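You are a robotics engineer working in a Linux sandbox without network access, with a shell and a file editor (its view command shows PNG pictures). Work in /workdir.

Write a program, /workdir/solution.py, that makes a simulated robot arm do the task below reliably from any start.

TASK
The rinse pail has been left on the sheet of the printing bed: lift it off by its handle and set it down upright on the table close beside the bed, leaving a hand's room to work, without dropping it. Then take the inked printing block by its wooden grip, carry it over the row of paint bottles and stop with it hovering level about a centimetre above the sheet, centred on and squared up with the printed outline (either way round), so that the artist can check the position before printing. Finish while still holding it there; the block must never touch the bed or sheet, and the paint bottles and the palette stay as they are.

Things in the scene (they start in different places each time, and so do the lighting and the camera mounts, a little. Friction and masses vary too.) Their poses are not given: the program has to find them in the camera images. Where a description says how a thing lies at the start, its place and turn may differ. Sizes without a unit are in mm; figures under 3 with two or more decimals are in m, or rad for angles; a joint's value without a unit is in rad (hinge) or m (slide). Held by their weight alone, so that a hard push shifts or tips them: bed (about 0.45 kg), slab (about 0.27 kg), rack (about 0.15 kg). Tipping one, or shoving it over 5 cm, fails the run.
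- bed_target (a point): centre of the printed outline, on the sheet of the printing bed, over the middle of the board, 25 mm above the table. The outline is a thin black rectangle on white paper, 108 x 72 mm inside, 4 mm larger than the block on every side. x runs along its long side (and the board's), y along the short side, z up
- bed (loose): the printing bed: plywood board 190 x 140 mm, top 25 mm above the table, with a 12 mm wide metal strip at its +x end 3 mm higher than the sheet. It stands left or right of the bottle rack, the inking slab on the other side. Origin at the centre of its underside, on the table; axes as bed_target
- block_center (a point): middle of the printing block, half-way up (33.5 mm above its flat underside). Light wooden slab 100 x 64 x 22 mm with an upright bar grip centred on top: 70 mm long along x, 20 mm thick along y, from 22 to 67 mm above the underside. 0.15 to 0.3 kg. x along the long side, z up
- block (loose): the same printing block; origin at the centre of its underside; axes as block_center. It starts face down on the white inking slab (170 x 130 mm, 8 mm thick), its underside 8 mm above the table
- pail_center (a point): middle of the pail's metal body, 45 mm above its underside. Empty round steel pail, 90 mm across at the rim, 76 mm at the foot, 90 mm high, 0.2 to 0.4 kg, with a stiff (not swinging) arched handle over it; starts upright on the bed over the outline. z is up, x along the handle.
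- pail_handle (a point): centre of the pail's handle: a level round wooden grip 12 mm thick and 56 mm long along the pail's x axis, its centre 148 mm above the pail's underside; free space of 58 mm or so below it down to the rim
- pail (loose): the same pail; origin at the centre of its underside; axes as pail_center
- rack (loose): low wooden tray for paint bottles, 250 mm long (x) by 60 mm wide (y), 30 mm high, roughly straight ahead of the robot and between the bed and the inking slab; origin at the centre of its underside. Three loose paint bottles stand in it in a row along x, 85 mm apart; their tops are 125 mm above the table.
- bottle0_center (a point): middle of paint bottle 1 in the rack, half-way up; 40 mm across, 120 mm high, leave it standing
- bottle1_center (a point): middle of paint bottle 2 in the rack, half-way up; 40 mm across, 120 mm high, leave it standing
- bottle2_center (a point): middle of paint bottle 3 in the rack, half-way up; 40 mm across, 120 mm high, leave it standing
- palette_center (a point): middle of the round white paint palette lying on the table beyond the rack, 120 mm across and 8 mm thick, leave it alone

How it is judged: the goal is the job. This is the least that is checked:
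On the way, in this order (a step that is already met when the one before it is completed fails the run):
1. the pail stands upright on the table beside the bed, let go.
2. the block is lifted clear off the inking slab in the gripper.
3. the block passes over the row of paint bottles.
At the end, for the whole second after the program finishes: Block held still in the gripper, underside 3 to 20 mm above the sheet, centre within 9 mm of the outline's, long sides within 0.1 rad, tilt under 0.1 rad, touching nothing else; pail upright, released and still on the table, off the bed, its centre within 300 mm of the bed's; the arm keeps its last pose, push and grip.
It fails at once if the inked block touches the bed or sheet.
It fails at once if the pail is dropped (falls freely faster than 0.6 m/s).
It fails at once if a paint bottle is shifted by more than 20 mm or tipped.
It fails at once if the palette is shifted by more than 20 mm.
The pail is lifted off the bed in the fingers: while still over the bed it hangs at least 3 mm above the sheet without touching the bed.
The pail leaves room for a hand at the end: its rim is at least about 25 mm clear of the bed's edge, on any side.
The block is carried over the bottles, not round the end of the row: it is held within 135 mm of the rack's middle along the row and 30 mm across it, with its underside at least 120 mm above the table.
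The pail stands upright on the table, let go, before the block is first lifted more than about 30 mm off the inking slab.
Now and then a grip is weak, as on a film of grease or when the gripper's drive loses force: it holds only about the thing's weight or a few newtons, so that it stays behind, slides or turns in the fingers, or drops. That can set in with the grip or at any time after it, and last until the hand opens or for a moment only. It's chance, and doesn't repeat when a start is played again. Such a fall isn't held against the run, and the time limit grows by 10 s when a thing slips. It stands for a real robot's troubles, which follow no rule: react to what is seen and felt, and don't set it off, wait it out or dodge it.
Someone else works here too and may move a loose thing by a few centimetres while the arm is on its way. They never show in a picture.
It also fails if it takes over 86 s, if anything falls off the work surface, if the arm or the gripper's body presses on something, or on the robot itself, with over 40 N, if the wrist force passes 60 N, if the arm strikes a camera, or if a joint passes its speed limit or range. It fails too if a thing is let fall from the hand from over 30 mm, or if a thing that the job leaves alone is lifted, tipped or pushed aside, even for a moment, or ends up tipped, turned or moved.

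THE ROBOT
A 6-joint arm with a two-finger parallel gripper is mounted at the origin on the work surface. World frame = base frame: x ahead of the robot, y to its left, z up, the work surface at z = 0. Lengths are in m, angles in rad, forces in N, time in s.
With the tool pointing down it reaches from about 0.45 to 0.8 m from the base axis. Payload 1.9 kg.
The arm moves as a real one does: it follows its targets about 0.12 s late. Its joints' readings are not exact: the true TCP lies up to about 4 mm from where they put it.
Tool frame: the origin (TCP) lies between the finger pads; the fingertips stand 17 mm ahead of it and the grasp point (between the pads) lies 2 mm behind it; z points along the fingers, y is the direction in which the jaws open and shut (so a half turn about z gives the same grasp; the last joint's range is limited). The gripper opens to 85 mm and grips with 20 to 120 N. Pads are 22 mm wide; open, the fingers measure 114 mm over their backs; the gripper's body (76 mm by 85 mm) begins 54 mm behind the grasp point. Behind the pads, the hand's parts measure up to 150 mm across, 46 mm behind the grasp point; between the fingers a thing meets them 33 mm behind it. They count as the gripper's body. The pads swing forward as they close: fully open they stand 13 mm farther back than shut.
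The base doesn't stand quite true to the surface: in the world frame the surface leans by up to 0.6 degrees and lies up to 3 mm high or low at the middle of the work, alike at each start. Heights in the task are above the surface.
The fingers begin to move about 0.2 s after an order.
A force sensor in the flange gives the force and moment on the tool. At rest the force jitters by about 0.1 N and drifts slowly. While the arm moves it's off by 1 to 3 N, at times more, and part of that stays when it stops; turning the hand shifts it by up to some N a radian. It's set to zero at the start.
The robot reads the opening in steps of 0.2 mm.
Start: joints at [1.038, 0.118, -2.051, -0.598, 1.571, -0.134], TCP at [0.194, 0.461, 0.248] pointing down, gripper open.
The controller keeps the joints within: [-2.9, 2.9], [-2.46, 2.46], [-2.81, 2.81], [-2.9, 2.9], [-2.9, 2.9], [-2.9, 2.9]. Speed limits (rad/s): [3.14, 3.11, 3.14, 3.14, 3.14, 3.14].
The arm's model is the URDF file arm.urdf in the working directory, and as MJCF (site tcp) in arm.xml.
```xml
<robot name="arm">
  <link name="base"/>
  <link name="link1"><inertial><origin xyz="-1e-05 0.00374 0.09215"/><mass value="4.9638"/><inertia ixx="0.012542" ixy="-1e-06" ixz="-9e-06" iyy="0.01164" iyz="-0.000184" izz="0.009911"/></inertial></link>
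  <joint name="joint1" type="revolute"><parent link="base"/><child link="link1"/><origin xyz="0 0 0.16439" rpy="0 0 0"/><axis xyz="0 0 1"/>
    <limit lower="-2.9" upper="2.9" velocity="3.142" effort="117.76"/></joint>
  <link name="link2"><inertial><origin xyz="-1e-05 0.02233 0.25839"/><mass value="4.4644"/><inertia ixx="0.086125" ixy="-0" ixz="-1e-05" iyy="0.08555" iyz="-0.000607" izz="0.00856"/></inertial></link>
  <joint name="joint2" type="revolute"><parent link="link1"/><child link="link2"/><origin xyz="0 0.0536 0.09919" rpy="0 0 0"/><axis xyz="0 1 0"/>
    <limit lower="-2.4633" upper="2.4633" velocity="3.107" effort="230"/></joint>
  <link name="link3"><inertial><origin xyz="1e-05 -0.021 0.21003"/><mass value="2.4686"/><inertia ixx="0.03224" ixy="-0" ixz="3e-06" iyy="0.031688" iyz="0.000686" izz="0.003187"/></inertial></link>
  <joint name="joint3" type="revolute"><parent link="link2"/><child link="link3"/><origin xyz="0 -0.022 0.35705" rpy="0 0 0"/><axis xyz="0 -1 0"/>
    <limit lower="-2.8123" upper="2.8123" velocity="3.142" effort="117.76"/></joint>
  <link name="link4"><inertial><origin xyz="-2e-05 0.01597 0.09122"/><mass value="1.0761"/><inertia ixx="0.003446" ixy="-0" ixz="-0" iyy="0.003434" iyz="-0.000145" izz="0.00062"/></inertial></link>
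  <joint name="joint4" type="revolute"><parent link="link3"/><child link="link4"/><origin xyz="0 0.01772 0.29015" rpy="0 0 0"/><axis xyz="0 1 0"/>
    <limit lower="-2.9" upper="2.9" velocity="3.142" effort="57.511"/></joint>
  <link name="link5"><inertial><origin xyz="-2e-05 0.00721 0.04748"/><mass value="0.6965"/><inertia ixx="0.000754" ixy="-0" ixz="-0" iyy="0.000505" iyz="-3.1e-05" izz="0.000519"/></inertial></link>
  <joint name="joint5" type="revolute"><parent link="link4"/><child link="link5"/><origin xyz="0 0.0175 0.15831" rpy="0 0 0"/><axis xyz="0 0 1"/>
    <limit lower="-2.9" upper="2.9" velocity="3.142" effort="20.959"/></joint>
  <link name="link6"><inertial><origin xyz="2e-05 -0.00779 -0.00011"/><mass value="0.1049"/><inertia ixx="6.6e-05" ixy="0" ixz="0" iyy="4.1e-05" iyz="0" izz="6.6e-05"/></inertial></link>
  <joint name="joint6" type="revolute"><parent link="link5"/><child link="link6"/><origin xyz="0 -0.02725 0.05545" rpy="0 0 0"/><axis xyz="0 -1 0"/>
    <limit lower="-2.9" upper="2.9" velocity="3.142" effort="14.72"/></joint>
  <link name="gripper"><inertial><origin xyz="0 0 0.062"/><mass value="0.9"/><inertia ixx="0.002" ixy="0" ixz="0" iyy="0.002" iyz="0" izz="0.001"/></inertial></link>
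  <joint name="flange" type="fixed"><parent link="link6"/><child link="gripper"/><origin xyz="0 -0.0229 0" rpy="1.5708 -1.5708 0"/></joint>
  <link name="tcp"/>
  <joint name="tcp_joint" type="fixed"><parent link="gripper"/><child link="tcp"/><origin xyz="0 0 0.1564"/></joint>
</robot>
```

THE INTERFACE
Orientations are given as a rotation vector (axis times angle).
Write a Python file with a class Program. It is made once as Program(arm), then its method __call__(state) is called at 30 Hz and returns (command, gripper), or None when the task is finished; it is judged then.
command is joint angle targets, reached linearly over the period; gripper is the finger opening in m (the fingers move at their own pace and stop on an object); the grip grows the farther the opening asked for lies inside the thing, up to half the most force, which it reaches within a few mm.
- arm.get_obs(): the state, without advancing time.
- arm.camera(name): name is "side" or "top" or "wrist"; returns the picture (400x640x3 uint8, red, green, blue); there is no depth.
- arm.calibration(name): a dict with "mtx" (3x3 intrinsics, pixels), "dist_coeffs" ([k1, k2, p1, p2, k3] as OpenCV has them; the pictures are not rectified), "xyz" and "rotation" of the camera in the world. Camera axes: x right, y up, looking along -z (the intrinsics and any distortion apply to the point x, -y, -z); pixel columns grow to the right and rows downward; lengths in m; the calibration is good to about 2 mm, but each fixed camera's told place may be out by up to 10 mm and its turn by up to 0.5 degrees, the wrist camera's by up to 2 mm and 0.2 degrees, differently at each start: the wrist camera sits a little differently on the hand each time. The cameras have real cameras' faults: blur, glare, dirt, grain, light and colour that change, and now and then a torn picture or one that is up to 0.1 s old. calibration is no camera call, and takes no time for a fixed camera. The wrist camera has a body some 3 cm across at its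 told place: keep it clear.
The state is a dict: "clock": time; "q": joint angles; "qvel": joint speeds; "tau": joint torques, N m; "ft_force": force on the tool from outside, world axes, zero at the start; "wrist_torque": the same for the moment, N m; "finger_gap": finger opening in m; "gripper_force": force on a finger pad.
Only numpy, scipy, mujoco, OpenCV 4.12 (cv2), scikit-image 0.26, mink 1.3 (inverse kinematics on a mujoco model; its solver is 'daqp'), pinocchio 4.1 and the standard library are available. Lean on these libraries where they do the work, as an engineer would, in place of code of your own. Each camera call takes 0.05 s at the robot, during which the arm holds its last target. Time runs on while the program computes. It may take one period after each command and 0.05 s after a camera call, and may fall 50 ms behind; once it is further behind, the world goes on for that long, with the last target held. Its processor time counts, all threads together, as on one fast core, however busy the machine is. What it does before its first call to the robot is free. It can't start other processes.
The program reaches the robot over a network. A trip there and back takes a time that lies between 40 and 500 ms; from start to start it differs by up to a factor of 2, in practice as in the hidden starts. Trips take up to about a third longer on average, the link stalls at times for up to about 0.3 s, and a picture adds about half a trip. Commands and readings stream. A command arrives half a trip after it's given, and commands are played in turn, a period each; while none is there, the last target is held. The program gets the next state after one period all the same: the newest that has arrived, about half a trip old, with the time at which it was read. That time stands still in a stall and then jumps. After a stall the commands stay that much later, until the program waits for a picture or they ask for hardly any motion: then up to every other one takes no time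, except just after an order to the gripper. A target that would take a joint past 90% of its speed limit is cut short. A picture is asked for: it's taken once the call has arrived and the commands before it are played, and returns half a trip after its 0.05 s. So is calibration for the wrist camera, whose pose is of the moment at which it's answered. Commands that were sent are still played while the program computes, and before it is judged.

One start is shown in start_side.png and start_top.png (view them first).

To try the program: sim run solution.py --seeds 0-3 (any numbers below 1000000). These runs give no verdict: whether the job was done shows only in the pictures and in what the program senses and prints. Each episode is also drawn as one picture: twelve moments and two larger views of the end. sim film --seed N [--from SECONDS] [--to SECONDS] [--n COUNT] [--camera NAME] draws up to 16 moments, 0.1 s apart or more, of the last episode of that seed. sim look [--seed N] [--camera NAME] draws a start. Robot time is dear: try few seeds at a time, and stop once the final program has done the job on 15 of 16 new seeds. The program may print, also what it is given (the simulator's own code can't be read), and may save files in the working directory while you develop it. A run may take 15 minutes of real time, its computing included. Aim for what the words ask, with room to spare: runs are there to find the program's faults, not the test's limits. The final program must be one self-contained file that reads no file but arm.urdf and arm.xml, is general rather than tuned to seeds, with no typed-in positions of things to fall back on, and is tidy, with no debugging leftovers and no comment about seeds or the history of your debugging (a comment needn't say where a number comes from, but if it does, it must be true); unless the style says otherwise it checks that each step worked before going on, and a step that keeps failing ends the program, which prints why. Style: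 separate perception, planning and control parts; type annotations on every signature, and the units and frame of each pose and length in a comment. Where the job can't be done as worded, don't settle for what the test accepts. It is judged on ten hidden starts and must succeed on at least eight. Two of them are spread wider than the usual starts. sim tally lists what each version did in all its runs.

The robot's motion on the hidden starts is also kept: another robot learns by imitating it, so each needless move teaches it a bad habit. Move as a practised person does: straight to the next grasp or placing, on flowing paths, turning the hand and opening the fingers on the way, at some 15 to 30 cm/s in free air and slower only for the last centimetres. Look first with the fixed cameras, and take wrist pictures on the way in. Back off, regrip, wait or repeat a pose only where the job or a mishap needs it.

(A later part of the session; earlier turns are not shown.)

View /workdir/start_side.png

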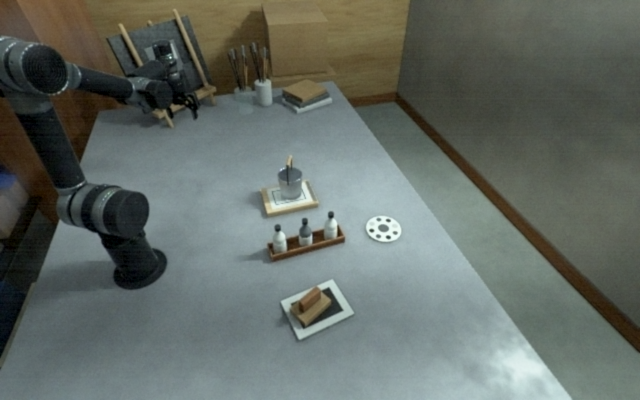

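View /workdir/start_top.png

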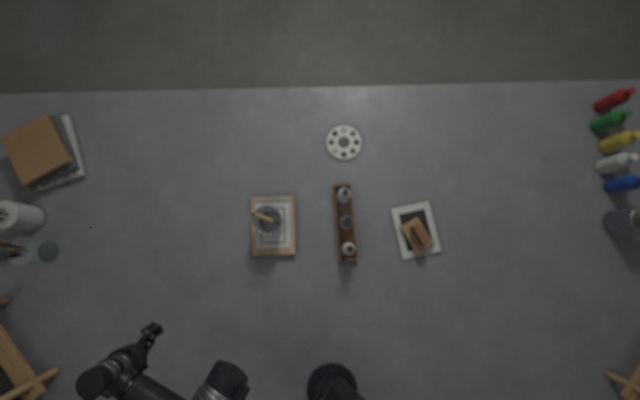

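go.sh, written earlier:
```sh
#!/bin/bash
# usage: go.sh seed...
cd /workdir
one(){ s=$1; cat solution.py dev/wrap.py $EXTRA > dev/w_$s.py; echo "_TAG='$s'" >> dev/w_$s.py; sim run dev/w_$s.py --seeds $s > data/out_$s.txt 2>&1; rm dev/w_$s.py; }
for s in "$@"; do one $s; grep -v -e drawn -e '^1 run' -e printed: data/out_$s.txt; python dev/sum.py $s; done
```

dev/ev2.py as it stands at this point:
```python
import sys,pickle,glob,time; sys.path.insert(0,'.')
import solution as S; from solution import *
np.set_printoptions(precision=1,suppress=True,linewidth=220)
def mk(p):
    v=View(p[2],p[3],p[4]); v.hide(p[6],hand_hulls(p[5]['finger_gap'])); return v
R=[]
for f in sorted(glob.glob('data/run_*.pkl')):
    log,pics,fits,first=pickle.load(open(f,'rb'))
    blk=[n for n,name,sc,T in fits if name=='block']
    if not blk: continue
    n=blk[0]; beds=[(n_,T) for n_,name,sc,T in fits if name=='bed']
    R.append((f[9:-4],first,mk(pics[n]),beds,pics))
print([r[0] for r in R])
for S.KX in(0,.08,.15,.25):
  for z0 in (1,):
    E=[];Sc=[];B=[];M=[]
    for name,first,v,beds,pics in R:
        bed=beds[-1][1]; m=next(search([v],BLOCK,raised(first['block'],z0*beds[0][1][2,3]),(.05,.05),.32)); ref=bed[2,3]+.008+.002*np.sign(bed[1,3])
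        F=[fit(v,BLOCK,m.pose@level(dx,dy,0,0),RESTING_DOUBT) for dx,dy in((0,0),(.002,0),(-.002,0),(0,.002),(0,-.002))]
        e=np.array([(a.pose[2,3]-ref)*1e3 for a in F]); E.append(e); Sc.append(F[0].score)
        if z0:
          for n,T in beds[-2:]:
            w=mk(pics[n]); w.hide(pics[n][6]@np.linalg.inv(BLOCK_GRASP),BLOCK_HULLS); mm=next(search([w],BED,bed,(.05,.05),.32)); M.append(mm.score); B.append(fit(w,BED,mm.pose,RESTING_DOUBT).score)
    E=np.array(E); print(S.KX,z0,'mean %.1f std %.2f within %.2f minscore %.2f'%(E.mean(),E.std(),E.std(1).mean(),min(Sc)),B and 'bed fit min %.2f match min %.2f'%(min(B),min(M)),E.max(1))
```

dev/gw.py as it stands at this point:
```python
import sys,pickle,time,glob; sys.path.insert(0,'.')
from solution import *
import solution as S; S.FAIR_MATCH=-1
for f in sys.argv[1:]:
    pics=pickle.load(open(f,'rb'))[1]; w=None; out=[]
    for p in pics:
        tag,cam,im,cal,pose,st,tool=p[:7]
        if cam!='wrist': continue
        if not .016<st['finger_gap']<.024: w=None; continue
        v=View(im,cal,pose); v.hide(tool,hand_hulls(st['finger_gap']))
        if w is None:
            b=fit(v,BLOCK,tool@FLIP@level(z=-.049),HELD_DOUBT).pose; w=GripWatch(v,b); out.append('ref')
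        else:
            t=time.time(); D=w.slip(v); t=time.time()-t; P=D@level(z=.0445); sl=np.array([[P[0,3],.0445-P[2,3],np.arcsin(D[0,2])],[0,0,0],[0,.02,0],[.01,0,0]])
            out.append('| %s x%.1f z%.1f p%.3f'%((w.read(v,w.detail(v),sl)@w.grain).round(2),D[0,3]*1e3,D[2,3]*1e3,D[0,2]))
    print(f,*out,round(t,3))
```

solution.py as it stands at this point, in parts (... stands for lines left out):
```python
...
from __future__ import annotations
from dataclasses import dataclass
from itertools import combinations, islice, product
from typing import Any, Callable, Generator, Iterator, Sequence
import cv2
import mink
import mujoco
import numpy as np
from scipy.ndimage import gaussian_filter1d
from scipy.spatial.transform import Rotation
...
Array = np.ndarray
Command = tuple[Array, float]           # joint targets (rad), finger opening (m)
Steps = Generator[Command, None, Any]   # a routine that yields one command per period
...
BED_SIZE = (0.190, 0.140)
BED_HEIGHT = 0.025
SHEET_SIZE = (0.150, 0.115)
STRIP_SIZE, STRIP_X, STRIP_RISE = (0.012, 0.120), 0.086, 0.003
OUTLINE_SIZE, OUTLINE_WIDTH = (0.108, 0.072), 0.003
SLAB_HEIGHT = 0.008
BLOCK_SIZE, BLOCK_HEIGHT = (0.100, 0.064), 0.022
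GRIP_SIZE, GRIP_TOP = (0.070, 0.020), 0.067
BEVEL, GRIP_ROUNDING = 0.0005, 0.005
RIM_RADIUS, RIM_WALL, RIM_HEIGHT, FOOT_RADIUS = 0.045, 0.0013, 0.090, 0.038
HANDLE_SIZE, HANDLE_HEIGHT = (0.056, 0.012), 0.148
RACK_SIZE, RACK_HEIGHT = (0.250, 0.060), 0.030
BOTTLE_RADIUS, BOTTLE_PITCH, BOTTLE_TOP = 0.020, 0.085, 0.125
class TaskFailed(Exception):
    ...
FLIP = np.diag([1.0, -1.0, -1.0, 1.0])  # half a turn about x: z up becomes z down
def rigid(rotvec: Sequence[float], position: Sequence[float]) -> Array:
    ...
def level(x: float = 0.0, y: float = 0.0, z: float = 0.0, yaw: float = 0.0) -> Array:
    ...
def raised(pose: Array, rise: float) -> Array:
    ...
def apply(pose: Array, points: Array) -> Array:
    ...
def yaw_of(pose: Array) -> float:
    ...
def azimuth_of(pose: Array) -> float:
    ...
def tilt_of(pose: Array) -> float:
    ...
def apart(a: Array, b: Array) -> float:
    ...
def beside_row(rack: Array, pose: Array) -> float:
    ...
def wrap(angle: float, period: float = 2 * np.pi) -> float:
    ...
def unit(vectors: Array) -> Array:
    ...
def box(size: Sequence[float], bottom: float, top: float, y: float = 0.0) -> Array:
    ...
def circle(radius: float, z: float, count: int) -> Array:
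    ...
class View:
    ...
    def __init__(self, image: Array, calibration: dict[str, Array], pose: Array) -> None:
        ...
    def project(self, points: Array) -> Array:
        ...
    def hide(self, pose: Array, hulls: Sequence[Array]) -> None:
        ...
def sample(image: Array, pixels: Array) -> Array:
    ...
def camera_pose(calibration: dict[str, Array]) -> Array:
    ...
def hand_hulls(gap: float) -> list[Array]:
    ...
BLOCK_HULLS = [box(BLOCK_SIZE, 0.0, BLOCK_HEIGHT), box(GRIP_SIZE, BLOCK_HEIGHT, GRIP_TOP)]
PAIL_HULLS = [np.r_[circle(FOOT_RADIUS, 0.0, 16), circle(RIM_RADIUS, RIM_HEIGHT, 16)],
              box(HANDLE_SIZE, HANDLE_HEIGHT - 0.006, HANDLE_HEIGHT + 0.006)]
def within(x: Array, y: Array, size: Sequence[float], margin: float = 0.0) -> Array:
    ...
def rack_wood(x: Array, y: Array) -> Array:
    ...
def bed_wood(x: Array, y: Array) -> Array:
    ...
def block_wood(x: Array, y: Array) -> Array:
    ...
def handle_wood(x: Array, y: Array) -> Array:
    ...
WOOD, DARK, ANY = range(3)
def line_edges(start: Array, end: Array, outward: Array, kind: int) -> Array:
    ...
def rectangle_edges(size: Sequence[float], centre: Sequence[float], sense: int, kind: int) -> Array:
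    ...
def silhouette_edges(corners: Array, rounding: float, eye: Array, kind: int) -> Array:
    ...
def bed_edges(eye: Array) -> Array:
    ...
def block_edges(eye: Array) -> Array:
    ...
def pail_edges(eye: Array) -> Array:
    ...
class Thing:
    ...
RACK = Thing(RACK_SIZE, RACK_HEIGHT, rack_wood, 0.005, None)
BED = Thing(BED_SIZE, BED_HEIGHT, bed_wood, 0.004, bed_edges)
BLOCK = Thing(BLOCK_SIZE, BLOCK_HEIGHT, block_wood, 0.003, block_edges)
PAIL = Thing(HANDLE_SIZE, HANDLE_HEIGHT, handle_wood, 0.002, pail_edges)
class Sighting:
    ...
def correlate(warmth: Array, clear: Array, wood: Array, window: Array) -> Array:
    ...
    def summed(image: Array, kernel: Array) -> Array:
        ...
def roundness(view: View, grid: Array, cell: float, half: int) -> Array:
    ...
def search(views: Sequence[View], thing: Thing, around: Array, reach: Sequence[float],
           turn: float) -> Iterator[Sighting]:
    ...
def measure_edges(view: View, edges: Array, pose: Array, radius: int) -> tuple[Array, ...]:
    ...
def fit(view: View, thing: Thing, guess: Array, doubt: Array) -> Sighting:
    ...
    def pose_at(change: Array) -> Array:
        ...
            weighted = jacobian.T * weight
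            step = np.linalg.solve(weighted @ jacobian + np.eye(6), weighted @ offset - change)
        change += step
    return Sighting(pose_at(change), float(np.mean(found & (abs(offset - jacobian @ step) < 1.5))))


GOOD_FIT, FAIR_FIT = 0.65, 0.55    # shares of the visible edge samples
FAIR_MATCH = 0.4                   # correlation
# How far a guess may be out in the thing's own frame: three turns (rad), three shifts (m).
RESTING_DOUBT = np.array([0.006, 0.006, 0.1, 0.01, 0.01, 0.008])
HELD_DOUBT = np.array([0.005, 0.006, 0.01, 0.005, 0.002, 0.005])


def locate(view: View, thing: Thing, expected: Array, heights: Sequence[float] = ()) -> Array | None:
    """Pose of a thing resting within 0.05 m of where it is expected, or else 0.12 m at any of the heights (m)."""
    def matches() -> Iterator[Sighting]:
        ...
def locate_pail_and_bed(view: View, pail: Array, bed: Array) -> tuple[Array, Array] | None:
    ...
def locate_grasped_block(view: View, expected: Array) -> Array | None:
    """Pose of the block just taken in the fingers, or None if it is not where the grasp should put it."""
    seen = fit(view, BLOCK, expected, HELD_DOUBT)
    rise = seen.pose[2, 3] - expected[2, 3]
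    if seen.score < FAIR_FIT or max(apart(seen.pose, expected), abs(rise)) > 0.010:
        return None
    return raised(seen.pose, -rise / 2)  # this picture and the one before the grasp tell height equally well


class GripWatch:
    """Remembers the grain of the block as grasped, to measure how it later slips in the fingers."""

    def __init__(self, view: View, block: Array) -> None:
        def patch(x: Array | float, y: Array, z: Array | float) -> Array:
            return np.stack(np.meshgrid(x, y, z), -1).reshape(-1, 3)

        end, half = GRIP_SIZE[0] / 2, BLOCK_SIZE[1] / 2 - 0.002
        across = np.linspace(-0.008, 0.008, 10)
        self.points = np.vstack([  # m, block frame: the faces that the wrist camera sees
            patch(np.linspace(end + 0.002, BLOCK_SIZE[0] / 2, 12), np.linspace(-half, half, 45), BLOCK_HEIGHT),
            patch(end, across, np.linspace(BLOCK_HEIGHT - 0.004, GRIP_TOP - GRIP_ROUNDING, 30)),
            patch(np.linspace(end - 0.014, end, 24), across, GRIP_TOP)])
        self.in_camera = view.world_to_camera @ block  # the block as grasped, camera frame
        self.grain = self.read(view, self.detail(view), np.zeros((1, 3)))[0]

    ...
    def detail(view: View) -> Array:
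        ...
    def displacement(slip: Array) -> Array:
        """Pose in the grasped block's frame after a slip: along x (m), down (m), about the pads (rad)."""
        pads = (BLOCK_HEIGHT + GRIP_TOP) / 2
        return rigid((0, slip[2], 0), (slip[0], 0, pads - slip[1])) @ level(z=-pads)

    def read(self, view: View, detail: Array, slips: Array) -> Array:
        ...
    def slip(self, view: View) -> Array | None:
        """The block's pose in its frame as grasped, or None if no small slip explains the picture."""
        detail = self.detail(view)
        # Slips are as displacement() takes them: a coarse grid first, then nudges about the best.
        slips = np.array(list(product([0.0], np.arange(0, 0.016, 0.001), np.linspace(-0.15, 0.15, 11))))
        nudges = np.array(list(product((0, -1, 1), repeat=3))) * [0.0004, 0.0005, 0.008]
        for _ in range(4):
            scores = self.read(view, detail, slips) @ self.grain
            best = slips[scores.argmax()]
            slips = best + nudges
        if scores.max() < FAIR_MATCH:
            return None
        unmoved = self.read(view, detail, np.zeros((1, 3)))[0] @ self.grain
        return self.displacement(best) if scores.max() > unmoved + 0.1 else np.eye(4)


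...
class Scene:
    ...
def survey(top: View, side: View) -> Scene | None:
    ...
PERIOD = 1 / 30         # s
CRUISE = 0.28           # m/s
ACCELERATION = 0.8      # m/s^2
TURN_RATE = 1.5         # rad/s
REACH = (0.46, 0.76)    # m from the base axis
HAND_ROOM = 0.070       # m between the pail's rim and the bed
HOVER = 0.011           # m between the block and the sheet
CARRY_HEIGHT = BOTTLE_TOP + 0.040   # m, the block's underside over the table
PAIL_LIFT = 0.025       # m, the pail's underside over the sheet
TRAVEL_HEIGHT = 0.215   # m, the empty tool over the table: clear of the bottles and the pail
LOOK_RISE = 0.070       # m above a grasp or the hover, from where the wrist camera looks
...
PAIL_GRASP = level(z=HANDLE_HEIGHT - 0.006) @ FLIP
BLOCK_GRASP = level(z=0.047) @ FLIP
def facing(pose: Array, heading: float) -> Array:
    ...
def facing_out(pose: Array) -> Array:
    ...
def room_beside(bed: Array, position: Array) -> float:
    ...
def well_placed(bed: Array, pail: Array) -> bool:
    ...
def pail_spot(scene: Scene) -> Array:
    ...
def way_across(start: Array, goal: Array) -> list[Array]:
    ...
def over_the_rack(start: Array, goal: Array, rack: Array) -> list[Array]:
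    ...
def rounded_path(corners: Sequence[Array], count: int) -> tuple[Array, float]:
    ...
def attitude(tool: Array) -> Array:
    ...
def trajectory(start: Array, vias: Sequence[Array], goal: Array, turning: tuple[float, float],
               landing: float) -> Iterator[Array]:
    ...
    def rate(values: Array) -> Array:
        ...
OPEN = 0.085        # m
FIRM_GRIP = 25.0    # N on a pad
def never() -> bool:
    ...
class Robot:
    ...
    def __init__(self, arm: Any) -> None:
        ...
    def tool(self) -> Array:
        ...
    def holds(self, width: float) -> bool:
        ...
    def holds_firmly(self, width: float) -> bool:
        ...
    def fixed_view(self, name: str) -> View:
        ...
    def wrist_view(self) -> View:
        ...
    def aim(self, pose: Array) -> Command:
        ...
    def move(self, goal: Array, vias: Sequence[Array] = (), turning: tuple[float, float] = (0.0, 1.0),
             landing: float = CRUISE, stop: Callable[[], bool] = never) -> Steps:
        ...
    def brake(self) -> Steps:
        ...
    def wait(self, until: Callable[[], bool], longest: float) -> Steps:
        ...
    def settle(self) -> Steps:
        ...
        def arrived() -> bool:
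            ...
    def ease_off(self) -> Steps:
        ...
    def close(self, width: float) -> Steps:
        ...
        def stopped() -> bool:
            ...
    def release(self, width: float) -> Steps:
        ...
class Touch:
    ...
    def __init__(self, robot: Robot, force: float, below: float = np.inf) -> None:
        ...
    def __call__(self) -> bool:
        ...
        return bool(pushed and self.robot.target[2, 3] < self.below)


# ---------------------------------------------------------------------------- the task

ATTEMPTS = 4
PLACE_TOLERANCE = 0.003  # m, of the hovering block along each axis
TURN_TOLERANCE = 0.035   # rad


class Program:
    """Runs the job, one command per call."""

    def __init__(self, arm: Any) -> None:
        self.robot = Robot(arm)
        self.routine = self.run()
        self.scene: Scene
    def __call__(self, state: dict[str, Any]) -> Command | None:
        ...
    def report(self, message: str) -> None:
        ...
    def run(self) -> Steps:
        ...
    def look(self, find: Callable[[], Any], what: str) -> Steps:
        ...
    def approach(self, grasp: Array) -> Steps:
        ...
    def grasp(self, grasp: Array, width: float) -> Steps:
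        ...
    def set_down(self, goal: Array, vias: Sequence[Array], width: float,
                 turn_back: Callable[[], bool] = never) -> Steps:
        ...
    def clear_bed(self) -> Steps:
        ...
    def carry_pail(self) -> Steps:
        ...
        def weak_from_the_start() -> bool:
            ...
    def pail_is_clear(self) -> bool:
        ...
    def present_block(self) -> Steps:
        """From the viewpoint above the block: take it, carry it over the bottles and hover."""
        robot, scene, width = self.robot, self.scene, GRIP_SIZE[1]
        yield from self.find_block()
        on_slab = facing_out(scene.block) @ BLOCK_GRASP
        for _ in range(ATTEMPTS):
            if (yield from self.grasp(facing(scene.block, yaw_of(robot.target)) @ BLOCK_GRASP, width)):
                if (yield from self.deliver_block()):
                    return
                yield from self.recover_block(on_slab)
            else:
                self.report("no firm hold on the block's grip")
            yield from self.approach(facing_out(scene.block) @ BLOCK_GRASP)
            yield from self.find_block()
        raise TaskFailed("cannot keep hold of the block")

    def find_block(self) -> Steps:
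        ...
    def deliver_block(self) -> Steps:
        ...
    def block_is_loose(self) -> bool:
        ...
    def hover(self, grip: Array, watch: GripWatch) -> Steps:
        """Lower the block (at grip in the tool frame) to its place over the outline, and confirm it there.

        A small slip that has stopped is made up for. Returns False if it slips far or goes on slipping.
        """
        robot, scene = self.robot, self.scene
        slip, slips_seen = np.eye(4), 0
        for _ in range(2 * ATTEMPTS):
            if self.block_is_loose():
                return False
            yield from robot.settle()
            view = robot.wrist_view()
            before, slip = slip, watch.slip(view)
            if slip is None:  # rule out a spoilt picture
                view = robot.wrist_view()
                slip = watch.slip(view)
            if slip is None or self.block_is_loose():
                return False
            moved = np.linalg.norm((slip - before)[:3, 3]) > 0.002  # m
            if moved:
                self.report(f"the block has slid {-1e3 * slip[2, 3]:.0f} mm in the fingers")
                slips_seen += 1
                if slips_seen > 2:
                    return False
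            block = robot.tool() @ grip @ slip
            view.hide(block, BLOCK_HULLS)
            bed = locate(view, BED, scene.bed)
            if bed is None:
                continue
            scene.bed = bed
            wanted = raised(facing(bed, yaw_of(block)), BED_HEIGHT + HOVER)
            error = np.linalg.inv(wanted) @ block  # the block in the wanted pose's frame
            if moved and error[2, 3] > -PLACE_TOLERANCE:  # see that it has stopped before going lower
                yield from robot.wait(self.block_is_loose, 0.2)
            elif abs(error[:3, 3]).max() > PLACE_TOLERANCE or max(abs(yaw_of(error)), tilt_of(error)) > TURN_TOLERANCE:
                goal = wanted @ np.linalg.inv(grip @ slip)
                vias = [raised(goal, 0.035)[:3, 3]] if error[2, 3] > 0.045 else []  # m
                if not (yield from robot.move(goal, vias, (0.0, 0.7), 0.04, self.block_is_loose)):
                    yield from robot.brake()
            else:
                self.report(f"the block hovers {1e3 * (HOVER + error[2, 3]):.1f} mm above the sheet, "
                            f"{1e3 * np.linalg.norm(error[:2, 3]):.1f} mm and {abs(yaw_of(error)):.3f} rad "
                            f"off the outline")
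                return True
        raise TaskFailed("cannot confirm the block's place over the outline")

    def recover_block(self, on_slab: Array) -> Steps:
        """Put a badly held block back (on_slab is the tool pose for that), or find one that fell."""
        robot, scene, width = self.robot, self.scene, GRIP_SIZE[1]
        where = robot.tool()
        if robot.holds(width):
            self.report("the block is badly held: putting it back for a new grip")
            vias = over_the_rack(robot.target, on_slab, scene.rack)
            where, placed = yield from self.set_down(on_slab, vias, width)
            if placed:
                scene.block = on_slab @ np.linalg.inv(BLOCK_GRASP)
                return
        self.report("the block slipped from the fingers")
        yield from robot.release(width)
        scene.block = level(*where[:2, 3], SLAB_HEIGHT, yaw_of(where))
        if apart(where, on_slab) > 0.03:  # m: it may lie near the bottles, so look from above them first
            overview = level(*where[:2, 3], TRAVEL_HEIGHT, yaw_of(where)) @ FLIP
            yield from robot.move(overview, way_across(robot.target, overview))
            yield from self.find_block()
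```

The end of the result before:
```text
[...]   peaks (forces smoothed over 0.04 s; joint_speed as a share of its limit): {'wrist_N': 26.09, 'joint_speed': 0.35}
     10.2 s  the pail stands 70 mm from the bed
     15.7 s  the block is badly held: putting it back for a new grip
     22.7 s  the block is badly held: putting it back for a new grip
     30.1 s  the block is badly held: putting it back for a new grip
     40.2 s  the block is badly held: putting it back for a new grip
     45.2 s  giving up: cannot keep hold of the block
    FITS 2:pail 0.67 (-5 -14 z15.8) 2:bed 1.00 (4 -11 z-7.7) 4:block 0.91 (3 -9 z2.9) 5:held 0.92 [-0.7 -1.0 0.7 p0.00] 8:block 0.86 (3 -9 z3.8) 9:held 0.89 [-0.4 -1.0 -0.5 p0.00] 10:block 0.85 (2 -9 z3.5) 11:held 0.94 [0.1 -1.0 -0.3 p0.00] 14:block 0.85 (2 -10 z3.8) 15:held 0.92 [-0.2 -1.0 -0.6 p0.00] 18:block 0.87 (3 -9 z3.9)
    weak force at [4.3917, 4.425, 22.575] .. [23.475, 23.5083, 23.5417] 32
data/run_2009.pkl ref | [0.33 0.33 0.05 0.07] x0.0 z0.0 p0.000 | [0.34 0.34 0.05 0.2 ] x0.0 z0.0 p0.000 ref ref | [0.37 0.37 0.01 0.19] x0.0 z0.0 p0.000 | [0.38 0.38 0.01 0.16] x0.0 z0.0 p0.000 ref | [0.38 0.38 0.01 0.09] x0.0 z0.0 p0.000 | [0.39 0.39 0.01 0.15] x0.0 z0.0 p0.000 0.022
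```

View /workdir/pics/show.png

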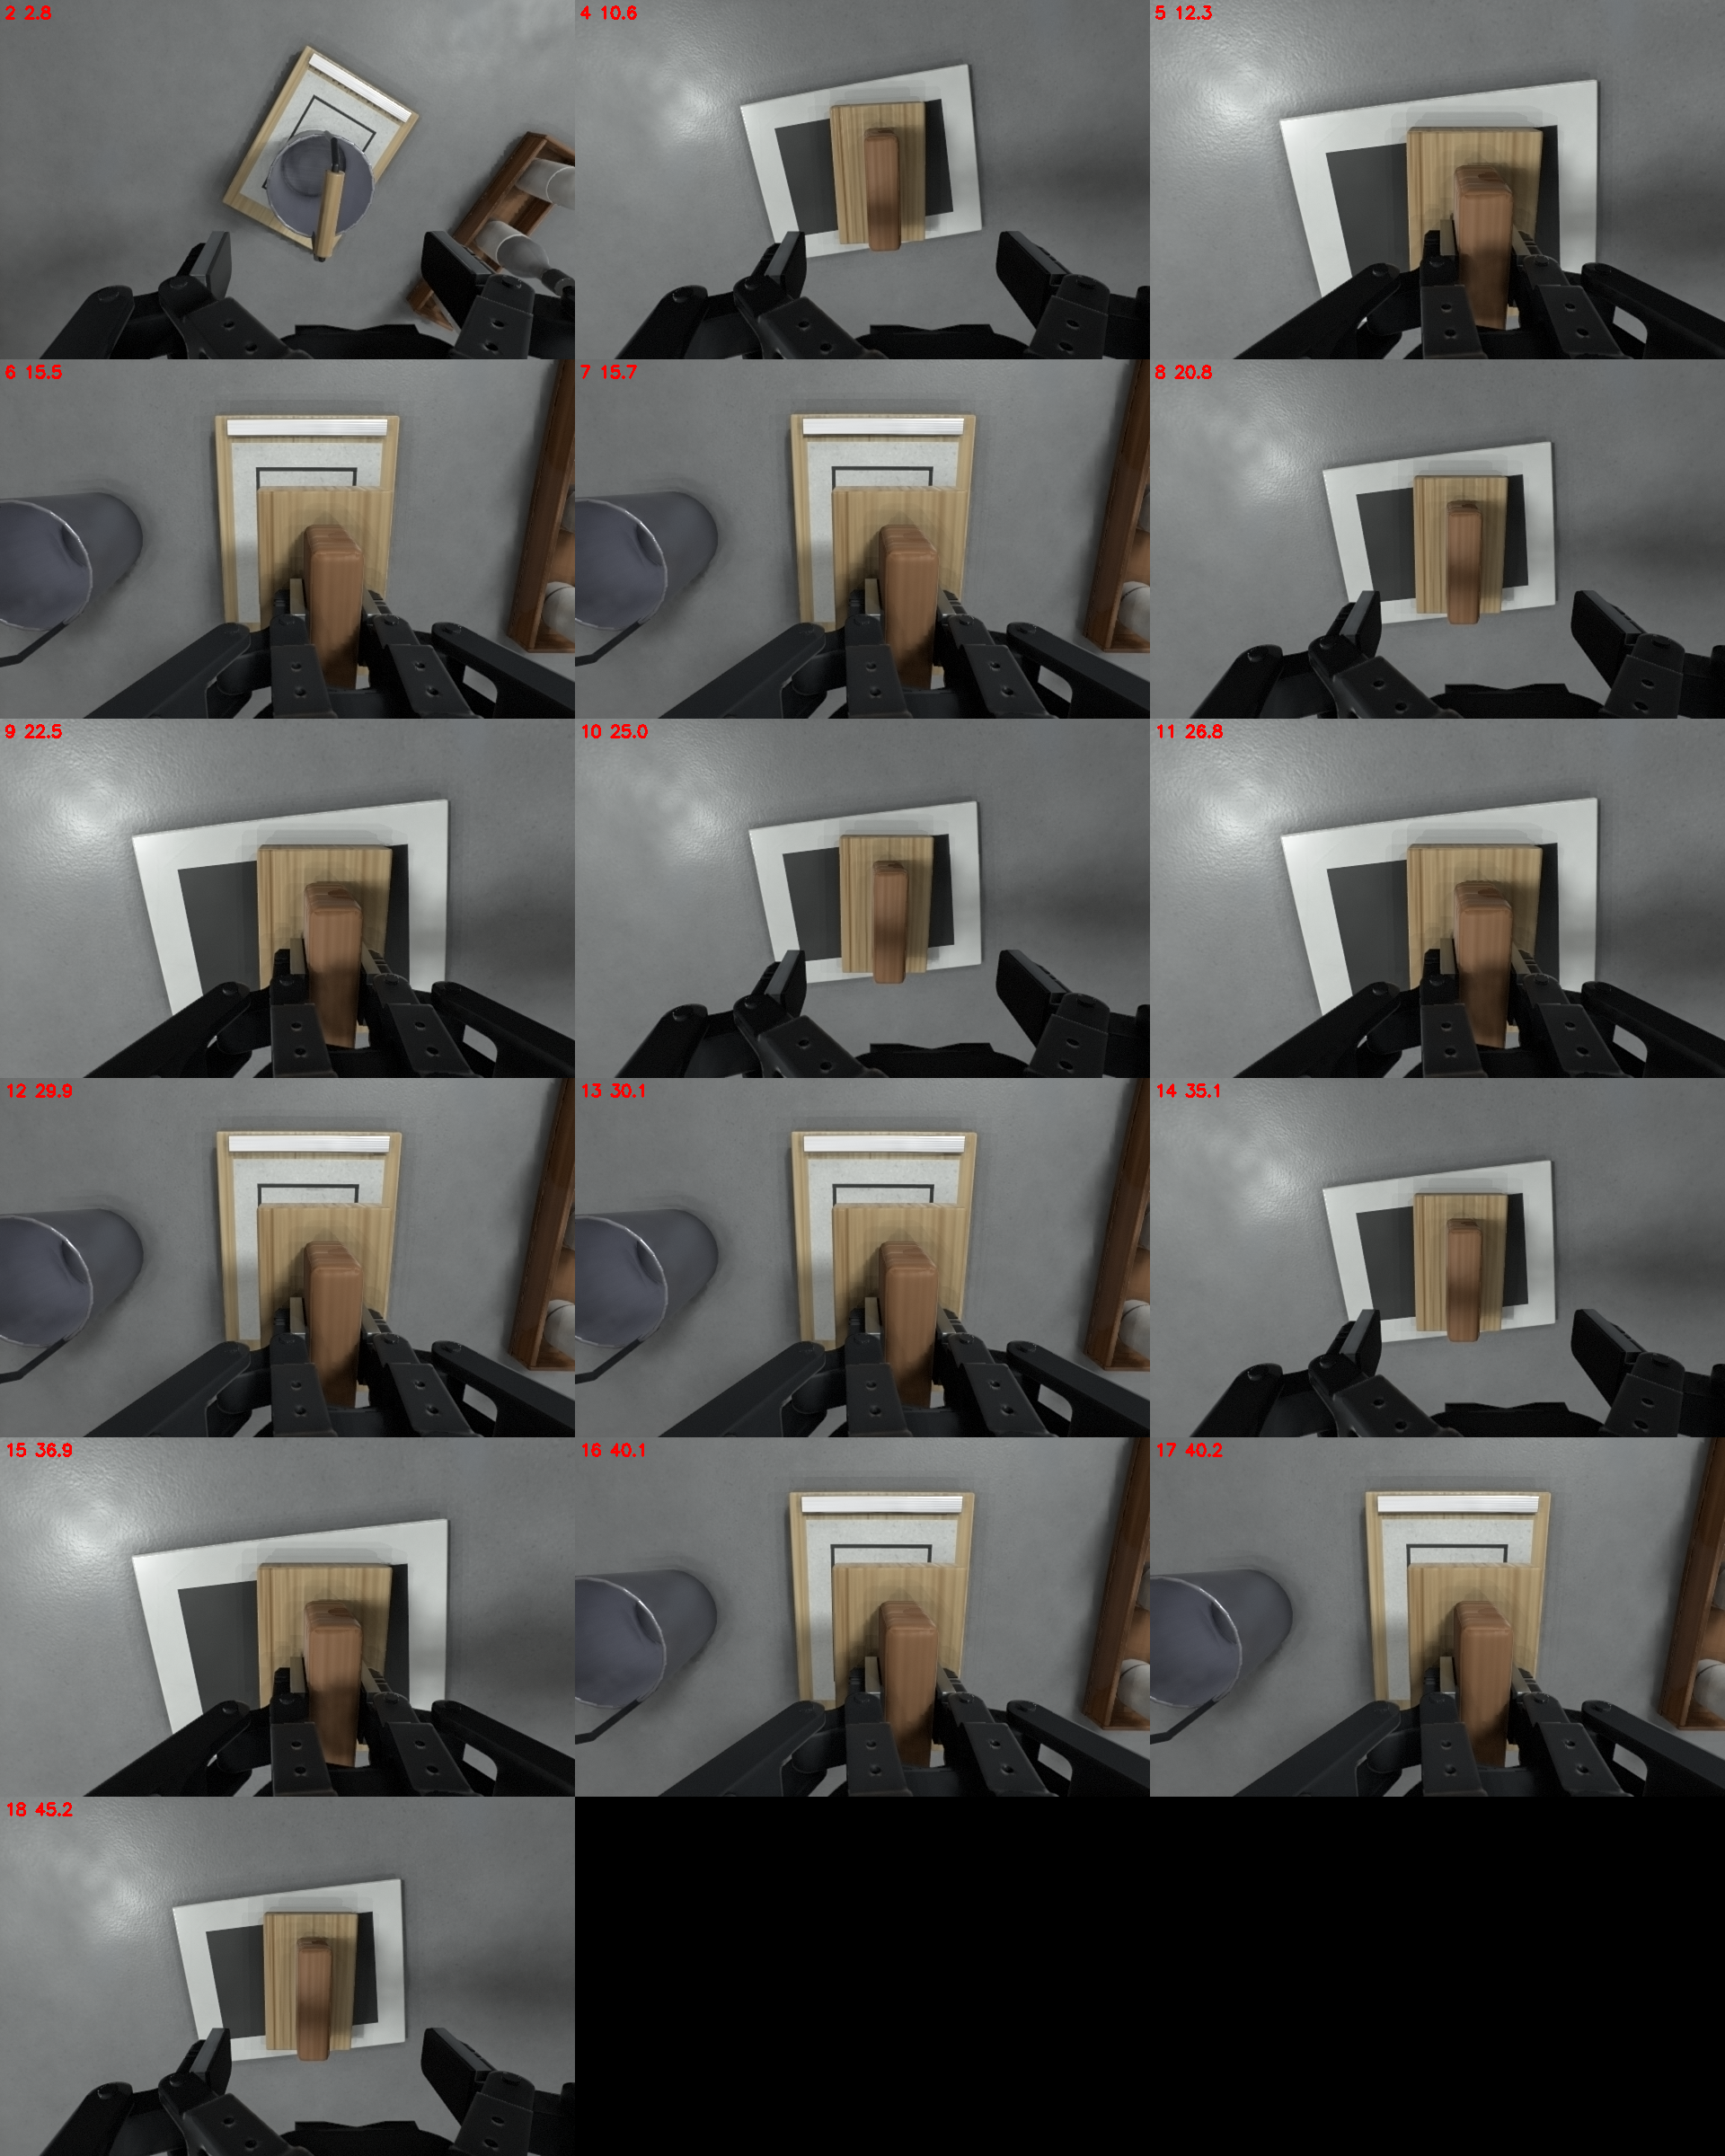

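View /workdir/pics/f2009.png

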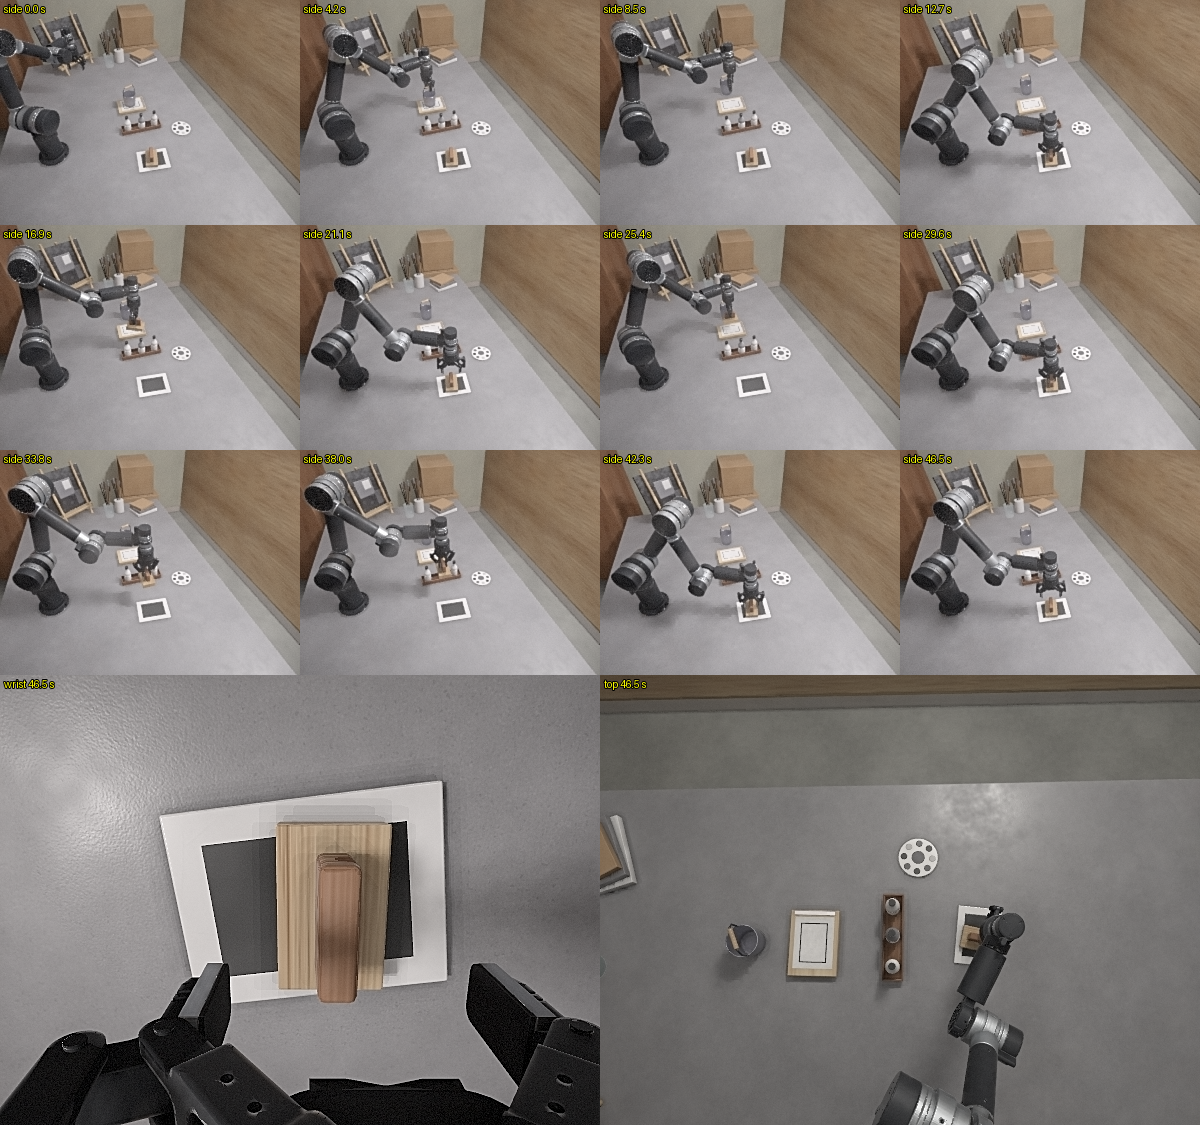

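```bash
cd /workdir; cat > dev/gw2.py <<'E'
import sys,pickle,glob; sys.path.insert(0,'.')
from solution import *
np.set_printoptions(precision=2,suppress=True,linewidth=220)
pairs=[]
for f in sorted(glob.glob('data/run_*.pkl')):
    pics=pickle.load(open(f,'rb'))[1]; ref=None
    if any(k in f for k in('run_5.','run_9.','run_11.')): continue
    for p in pics:
        tag,cam,im,cal,pose,st,tool=p[:7]
        if cam!='wrist': continue
        if not .016<st['finger_gap']<.024: ref=None; continue
        v=View(im,cal,pose); v.hide(tool,hand_hulls(st['finger_gap']))
        if ref is None: ref=(v,fit(v,BLOCK,tool@np.linalg.inv(BLOCK_GRASP),HELD_DOUBT).pose,tool); n=0
        else:
            n+=1
            if n==1: pairs.append((f[9:-4],ref,v,tool))
def patch(x,y,z): return np.stack(np.meshgrid(x,y,z),-1).reshape(-1,3)
L=np.linspace; ac=L(-.008,.008,10)
P={'orig':None,
 'inset':np.vstack([patch(L(.037,.047,10),L(-.029,.029,70),.022),patch(.035,ac,L(.024,.062,30)),patch(L(.015,.031,20),L(-.006,.006,20),.067)]),
 'more':np.vstack([patch(L(.037,.047,8),L(-.029,.029,70),.022),patch(L(.01,.035,12),L(-.029,-.014,20),.022),patch(L(.015,.035,10),L(.022,.029,10),.022),patch(.035,ac,L(.022,.062,30)),patch(L(.015,.035,20),L(-.007,.007,16),.067)])}
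slips=np.array(list(product([0.],np.arange(0,.016,.001),L(-.15,.15,11))))
print([p[0] for p in pairs])
for pn,pts in P.items():
  for sg,t in((3,.05),(1.5,.015),(1.5,.005),(1,.005)):
    def detail(view):
        sh=cv2.log(view.colour[...,1].copy()); return np.tanh((sh-cv2.GaussianBlur(sh,(0,0),sg))/t)
    GripWatch.detail=staticmethod(detail); A=[];B=[];Z=[]
    for name,(v0,b,t0),v,tool in pairs:
        w=GripWatch(v0,b)
        if pts is not None: w.points=pts; w.grain=w.read(v0,detail(v0),np.zeros((1,3)))[0]
        sc=w.read(v,detail(v),slips)@w.grain; k=sc.argmax(); far=abs(slips[:,1]-slips[k,1])>.0035
        A.append(sc[k]); B.append(sc[far].max()); Z.append((name,round(slips[k,1]*1e3),round(slips[k,2],2)))
    A,B=np.array(A),np.array(B); print(pn,sg,t,'lowest',np.sort(A)[:6],'median %.2f'%np.median(A),'far max %.2f min margin %.2f'%(B.max(),(A-B).min()),[(a,b,float(c)) for a,b,c in Z if b or c])
E=[]
for name,(v0,b,t0),v,tool in pairs:
    ex=tool@np.linalg.inv(t0)@b; r=fit(v,BLOCK,ex,HELD_DOUBT); r2=fit(v,BLOCK,raised(ex,.016),HELD_DOUBT); E.append([r.score,(r.pose-ex)[2,3]*1e3,r2.score,(r2.pose-raised(ex,.016))[2,3]*1e3])
print(np.array(E).T)
E
python dev/gw2.py
```

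```text
['10', '100', '101', '102', '103', '104', '105', '12', '13', '14', '15', '16', '17', '19', '2000', '2003', '2006', '2009', '2009', '2009', '3', '4', '6', '7', '7', '8']
orig 3 0.05 lowest [0.33 0.38 0.38 0.54 0.61 0.63] median 0.77 far max 0.61 min margin 0.18 [('2000', 4, -0.03), ('2003', 1, 0.0), ('7', 2, 0.0)]
orig 1.5 0.015 lowest [0.27 0.28 0.3  0.53 0.55 0.62] median 0.78 far max 0.55 min margin 0.13 [('2000', 4, -0.03), ('2003', 1, 0.0), ('7', 2, 0.0)]
orig 1.5 0.005 lowest [0.21 0.22 0.23 0.49 0.5  0.59] median 0.77 far max 0.57 min margin 0.10 [('2000', 4, -0.03), ('2009', 0, -0.15), ('7', 2, 0.0)]
orig 1 0.005 lowest [0.23 0.24 0.25 0.44 0.46 0.59] median 0.76 far max 0.51 min margin 0.09 [('2000', 4, -0.03), ('2003', 1, 0.0), ('7', 2, 0.0)]
inset 3 0.05 lowest [0.26 0.28 0.28 0.58 0.63 0.68] median 0.81 far max 0.66 min margin 0.06 [('2000', 4, -0.03), ('2003', 1, 0.0), ('2009', 0, -0.15), ('2009', 0, -0.15), ('2009', 0, -0.12), ('7', 2, 0.0)]
inset 1.5 0.015 lowest [0.21 0.22 0.23 0.48 0.53 0.61] median 0.79 far max 0.60 min margin 0.04 [('2000', 4, -0.03), ('2003', 1, 0.0), ('2009', 1, -0.15), ('2009', 1, -0.15), ('2009', 1, -0.15), ('7', 2, 0.0)]
inset 1.5 0.005 lowest [0.21 0.22 0.23 0.44 0.47 0.49] median 0.75 far max 0.60 min margin 0.11 [('2000', 4, -0.03), ('2003', 1, 0.0), ('2009', 0, -0.15), ('2009', 0, -0.12), ('2009', 0, -0.15), ('7', 2, 0.0)]
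inset 1 0.005 lowest [0.17 0.19 0.21 0.39 0.41 0.5 ] median 0.74 far max 0.57 min margin 0.06 [('2000', 4, -0.03), ('2003', 1, 0.0), ('2009', 1, -0.15), ('2009', 1, -0.15), ('2009', 1, -0.15), ('7', 2, 0.0)]
more 3 0.05 lowest [0.32 0.36 0.36 0.53 0.61 0.64] median 0.82 far max 0.65 min margin 0.07 [('101', 2, -0.03), ('2000', 4, -0.03), ('7', 2, 0.0)]
more 1.5 0.015 lowest [0.24 0.27 0.28 0.44 0.51 0.54] median 0.79 far max 0.56 min margin 0.01 [('2000', 4, -0.03), ('2003', 1, 0.0), ('7', 2, 0.0)]
more 1.5 0.005 lowest [0.2  0.21 0.21 0.42 0.45 0.5 ] median 0.78 far max 0.58 min margin 0.01 [('2000', 4, -0.03), ('2009', 1, -0.15), ('2009', 0, -0.12), ('2009', 1, -0.15), ('7', 2, 0.0)]
more 1 0.005 lowest [0.19 0.19 0.23 0.37 0.39 0.49] median 0.79 far max 0.55 min margin 0.01 [('2000', 4, -0.03), ('2003', 1, 0.0), ('2009', 15, -0.06), ('2009', 2, -0.15), ('2009', 15, -0.06), ('7', 2, 0.0)]
[[  0.92   0.9    0.81   0.82   0.89   0.9    0.69   0.85   0.93   0.73   0.69   0.85   0.86   0.75   0.82   0.7    0.93   0.81   0.75   0.79   0.71   0.92   0.92   0.75   0.85   0.95]
 [  7.31   2.58   3.78   6.02  -1.17   3.95   1.71   4.64  -0.59   2.83   9.34   5.45  -0.1    5.79   4.8    4.6    3.53   1.39   3.77   3.16   6.47   3.74   0.84   3.1    1.64   3.74]
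 [  0.9    0.89   0.81   0.78   0.78   0.9    0.68   0.84   0.92   0.73   0.67   0.86   0.8    0.61   0.81   0.7    0.93   0.79   0.56   0.56   0.71   0.9    0.71   0.75   0.85   0.95]
 [ -8.31 -12.97 -11.8   -9.43 -12.   -11.62  -7.41 -10.77 -15.86 -12.67  -6.25 -10.11 -11.78  -9.66 -10.76 -11.   -12.07 -14.11  -3.3   -2.29  -8.95 -11.79  -9.61 -12.52 -13.86 -11.82]]
```

```bash
cd /workdir; python - <<'E'
exec(open('dev/ed.py').read())
rep("FAIR_MATCH = 0.4                   # correlation\n","FAIR_MATCH = 0.4                   # correlation with a plan\nFAIR_GRAIN = 0.22                  # correlation of wood grain, whose look changes as it turns in the light\n")
rep("if scores.max() < FAIR_MATCH:","if scores.max() < FAIR_GRAIN:")
rep("np.arange(0, 0.016, 0.001)","np.arange(0, 0.028, 0.001)")
rep("Remembers the grain of the block as grasped, to measure how it later slips in the fingers.","Remembers the grain of the held block in one picture, to measure how it later slips in the fingers.")
rep("# the block as grasped, camera frame","# the block as remembered, camera frame")
rep("Pose in the grasped block's frame after","Pose in the remembered block's frame after")
rep("The block's pose in its frame as grasped, or None if no small slip explains","The block's pose in its frame as remembered, or None if no slip explains")
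rep("slip, slips_seen = np.eye(4), 0","slips_seen = 0")
rep("before, slip = slip, watch.slip(view)","slip = watch.slip(view)")
between("            moved = np.linalg.norm((slip","            view.hide(block, BLOCK_HULLS)",'''            grip = grip @ slip
            moved = np.linalg.norm(slip[:3, 3]) > 0.0015  # m
            if moved:
                self.report(f"the block has slid {-1e3 * slip[2, 3]:.0f} mm in the fingers")
                slips_seen += 1
                astray = BLOCK_GRASP @ grip  # the block in the frame in which it should have stayed
                if slips_seen > 2 or np.linalg.norm(astray[:3, 3]) > MOST_SLIDE or tilt_of(astray) > MOST_TIP:
                    return False
            block = robot.tool() @ grip
            watch = GripWatch(view, block)
''')
rep("np.linalg.inv(grip @ slip)","np.linalg.inv(grip)")
rep("TURN_TOLERANCE = 0.035   # rad\n","TURN_TOLERANCE = 0.035   # rad\nMOST_SLIDE = 0.016       # m that the block may slip in the fingers without a new grip\nMOST_TIP = 0.12          # rad, likewise\n")
rep("        on_slab = facing_out(scene.block) @ BLOCK_GRASP\n","        on_slab = scene.block\n")
rep("(on_slab is the tool pose for that)","(on_slab is its first pose)")
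rep('''            vias = over_the_rack(robot.target, on_slab, scene.rack)
            where, placed = yield from self.set_down(on_slab, vias, width)
            if placed:
                scene.block = on_slab @ np.linalg.inv(BLOCK_GRASP)
''','''            scene.block = level(*on_slab[:3, 3], yaw_of(robot.target))  # no need to turn it back
            goal = scene.block @ BLOCK_GRASP
            where, placed = yield from self.set_down(goal, over_the_rack(robot.target, goal, scene.rack), width)
            if placed:
''')
save()
E
awk 'length>120{print FILENAME": "FNR}' solution.py
sed -i 's/S.FAIR_MATCH=-1/pass/' dev/gw.py; python dev/gw.py data/run_{2009,7,2000,101,2003}.pkl
cat > dev/once.py <<'E'

_slip=GripWatch.slip; _n=[0]
def _s(self,v):
    _n[0]+=1
    return None if _n[0]<=2 else _slip(self,v)
GripWatch.slip=_s
E
dev/go.sh 2009; EXTRA=dev/once.py dev/go.sh 2009; python dev/gw.py data/run_2009.pkl
```

```text
data/run_2009.pkl ref | [0.33 0.33 0.05 0.07] x0.0 z0.0 p0.000 | [0.34 0.34 0.05 0.2 ] x0.0 z0.0 p0.000 ref ref | [0.37 0.37 0.01 0.19] x0.0 z0.0 p0.000 | [0.38 0.38 0.01 0.16] x0.0 z0.0 p0.000 ref | [0.38 0.38 0.01 0.09] x0.0 z0.0 p0.000 | [0.39 0.39 0.01 0.15] x0.0 z0.0 p0.000 0.034
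data/run_7.pkl ref | [ 0.71  0.46 -0.06 -0.03] x-0.4 z-1.5 p0.008 | [ 0.75 -0.03 -0.08  0.09] x-0.4 z-4.5 p0.008 | [ 0.75 -0.03 -0.08  0.09] x-0.4 z-4.5 p0.008 ref | [ 0.74  0.74 -0.13  0.08] x0.0 z0.0 p0.000 | [ 0.77  0.77 -0.18  0.18] x0.0 z0.0 p0.000 0.034
data/run_2000.pkl ref | [0.62 0.36 0.16 0.2 ] x1.0 z-3.5 p-0.022 | [0.63 0.27 0.13 0.15] x0.4 z-4.0 p-0.008 | [ 0.61  0.21  0.15 -0.1 ] x0.6 z-4.5 p-0.014 0.033
data/run_101.pkl ref | [ 0.54  0.54 -0.08  0.02] x0.0 z0.0 p0.000 | [ 0.56  0.56  0.05 -0.01] x0.0 z0.0 p0.000 0.034
data/run_2003.pkl ref | [0.79 0.79 0.03 0.13] x0.0 z0.0 p0.000 | [0.82 0.82 0.02 0.16] x0.0 z0.0 p0.000 0.034
seed 2009: ran (18.46 s, 0.74 s of it while the program computed)
  peaks (forces smoothed over 0.04 s; joint_speed as a share of its limit): {'wrist_N': 9.89, 'joint_speed': 0.32}
     10.3 s  the pail stands 69 mm from the bed
     17.0 s  the block hovers 10.5 mm above the sheet, 1.0 mm and 0.001 rad off the outline
    FITS 2:pail 0.61 (-5 -15 z15.0) 2:pail 0.67 (-5 -16 z9.1) 2:bed 1.00 (4 -11 z-7.5) 4:block 0.91 (2 -9 z3.3) 5:held 0.92 [-0.7 -1.0 0.2 p0.00] 6:bed 1.00 (3 -10 z-7.5) 7:bed 0.99 (4 -10 z-7.0)
seed 2009: ran (28.41 s, 0.78 s of it while the program computed)
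  peaks (forces smoothed over 0.04 s; joint_speed as a share of its limit): {'wrist_N': 21.26, 'joint_speed': 0.32}
     10.3 s  the pail stands 69 mm from the bed
     15.8 s  the block is badly held: putting it back for a new grip
     27.0 s  the block hovers 10.8 mm above the sheet, 0.7 mm and 0.001 rad off the outline
    FITS 2:pail 0.61 (-5 -15 z15.0) 2:pail 0.67 (-5 -16 z9.1) 2:bed 1.00 (4 -11 z-7.5) 4:block 0.91 (2 -9 z3.3) 5:held 0.92 [-0.7 -1.0 0.2 p0.00] 8:block 0.80 (3 -11 z4.5) 9:held 0.96 [-0.1 -1.2 -1.3 p0.00] 10:bed 1.00 (3 -10 z-7.1) 11:bed 1.00 (4 -10 z-7.0)
data/run_2009.pkl ref | [0.32 0.32 0.01 0.13] x0.0 z0.0 p0.000 | [ 0.32  0.32 -0.    0.21] x0.0 z0.0 p0.000 ref | [0.79 0.79 0.04 0.  ] x0.0 z0.0 p0.000 | [0.83 0.83 0.02 0.12] x0.0 z0.0 p0.000 0.035
```

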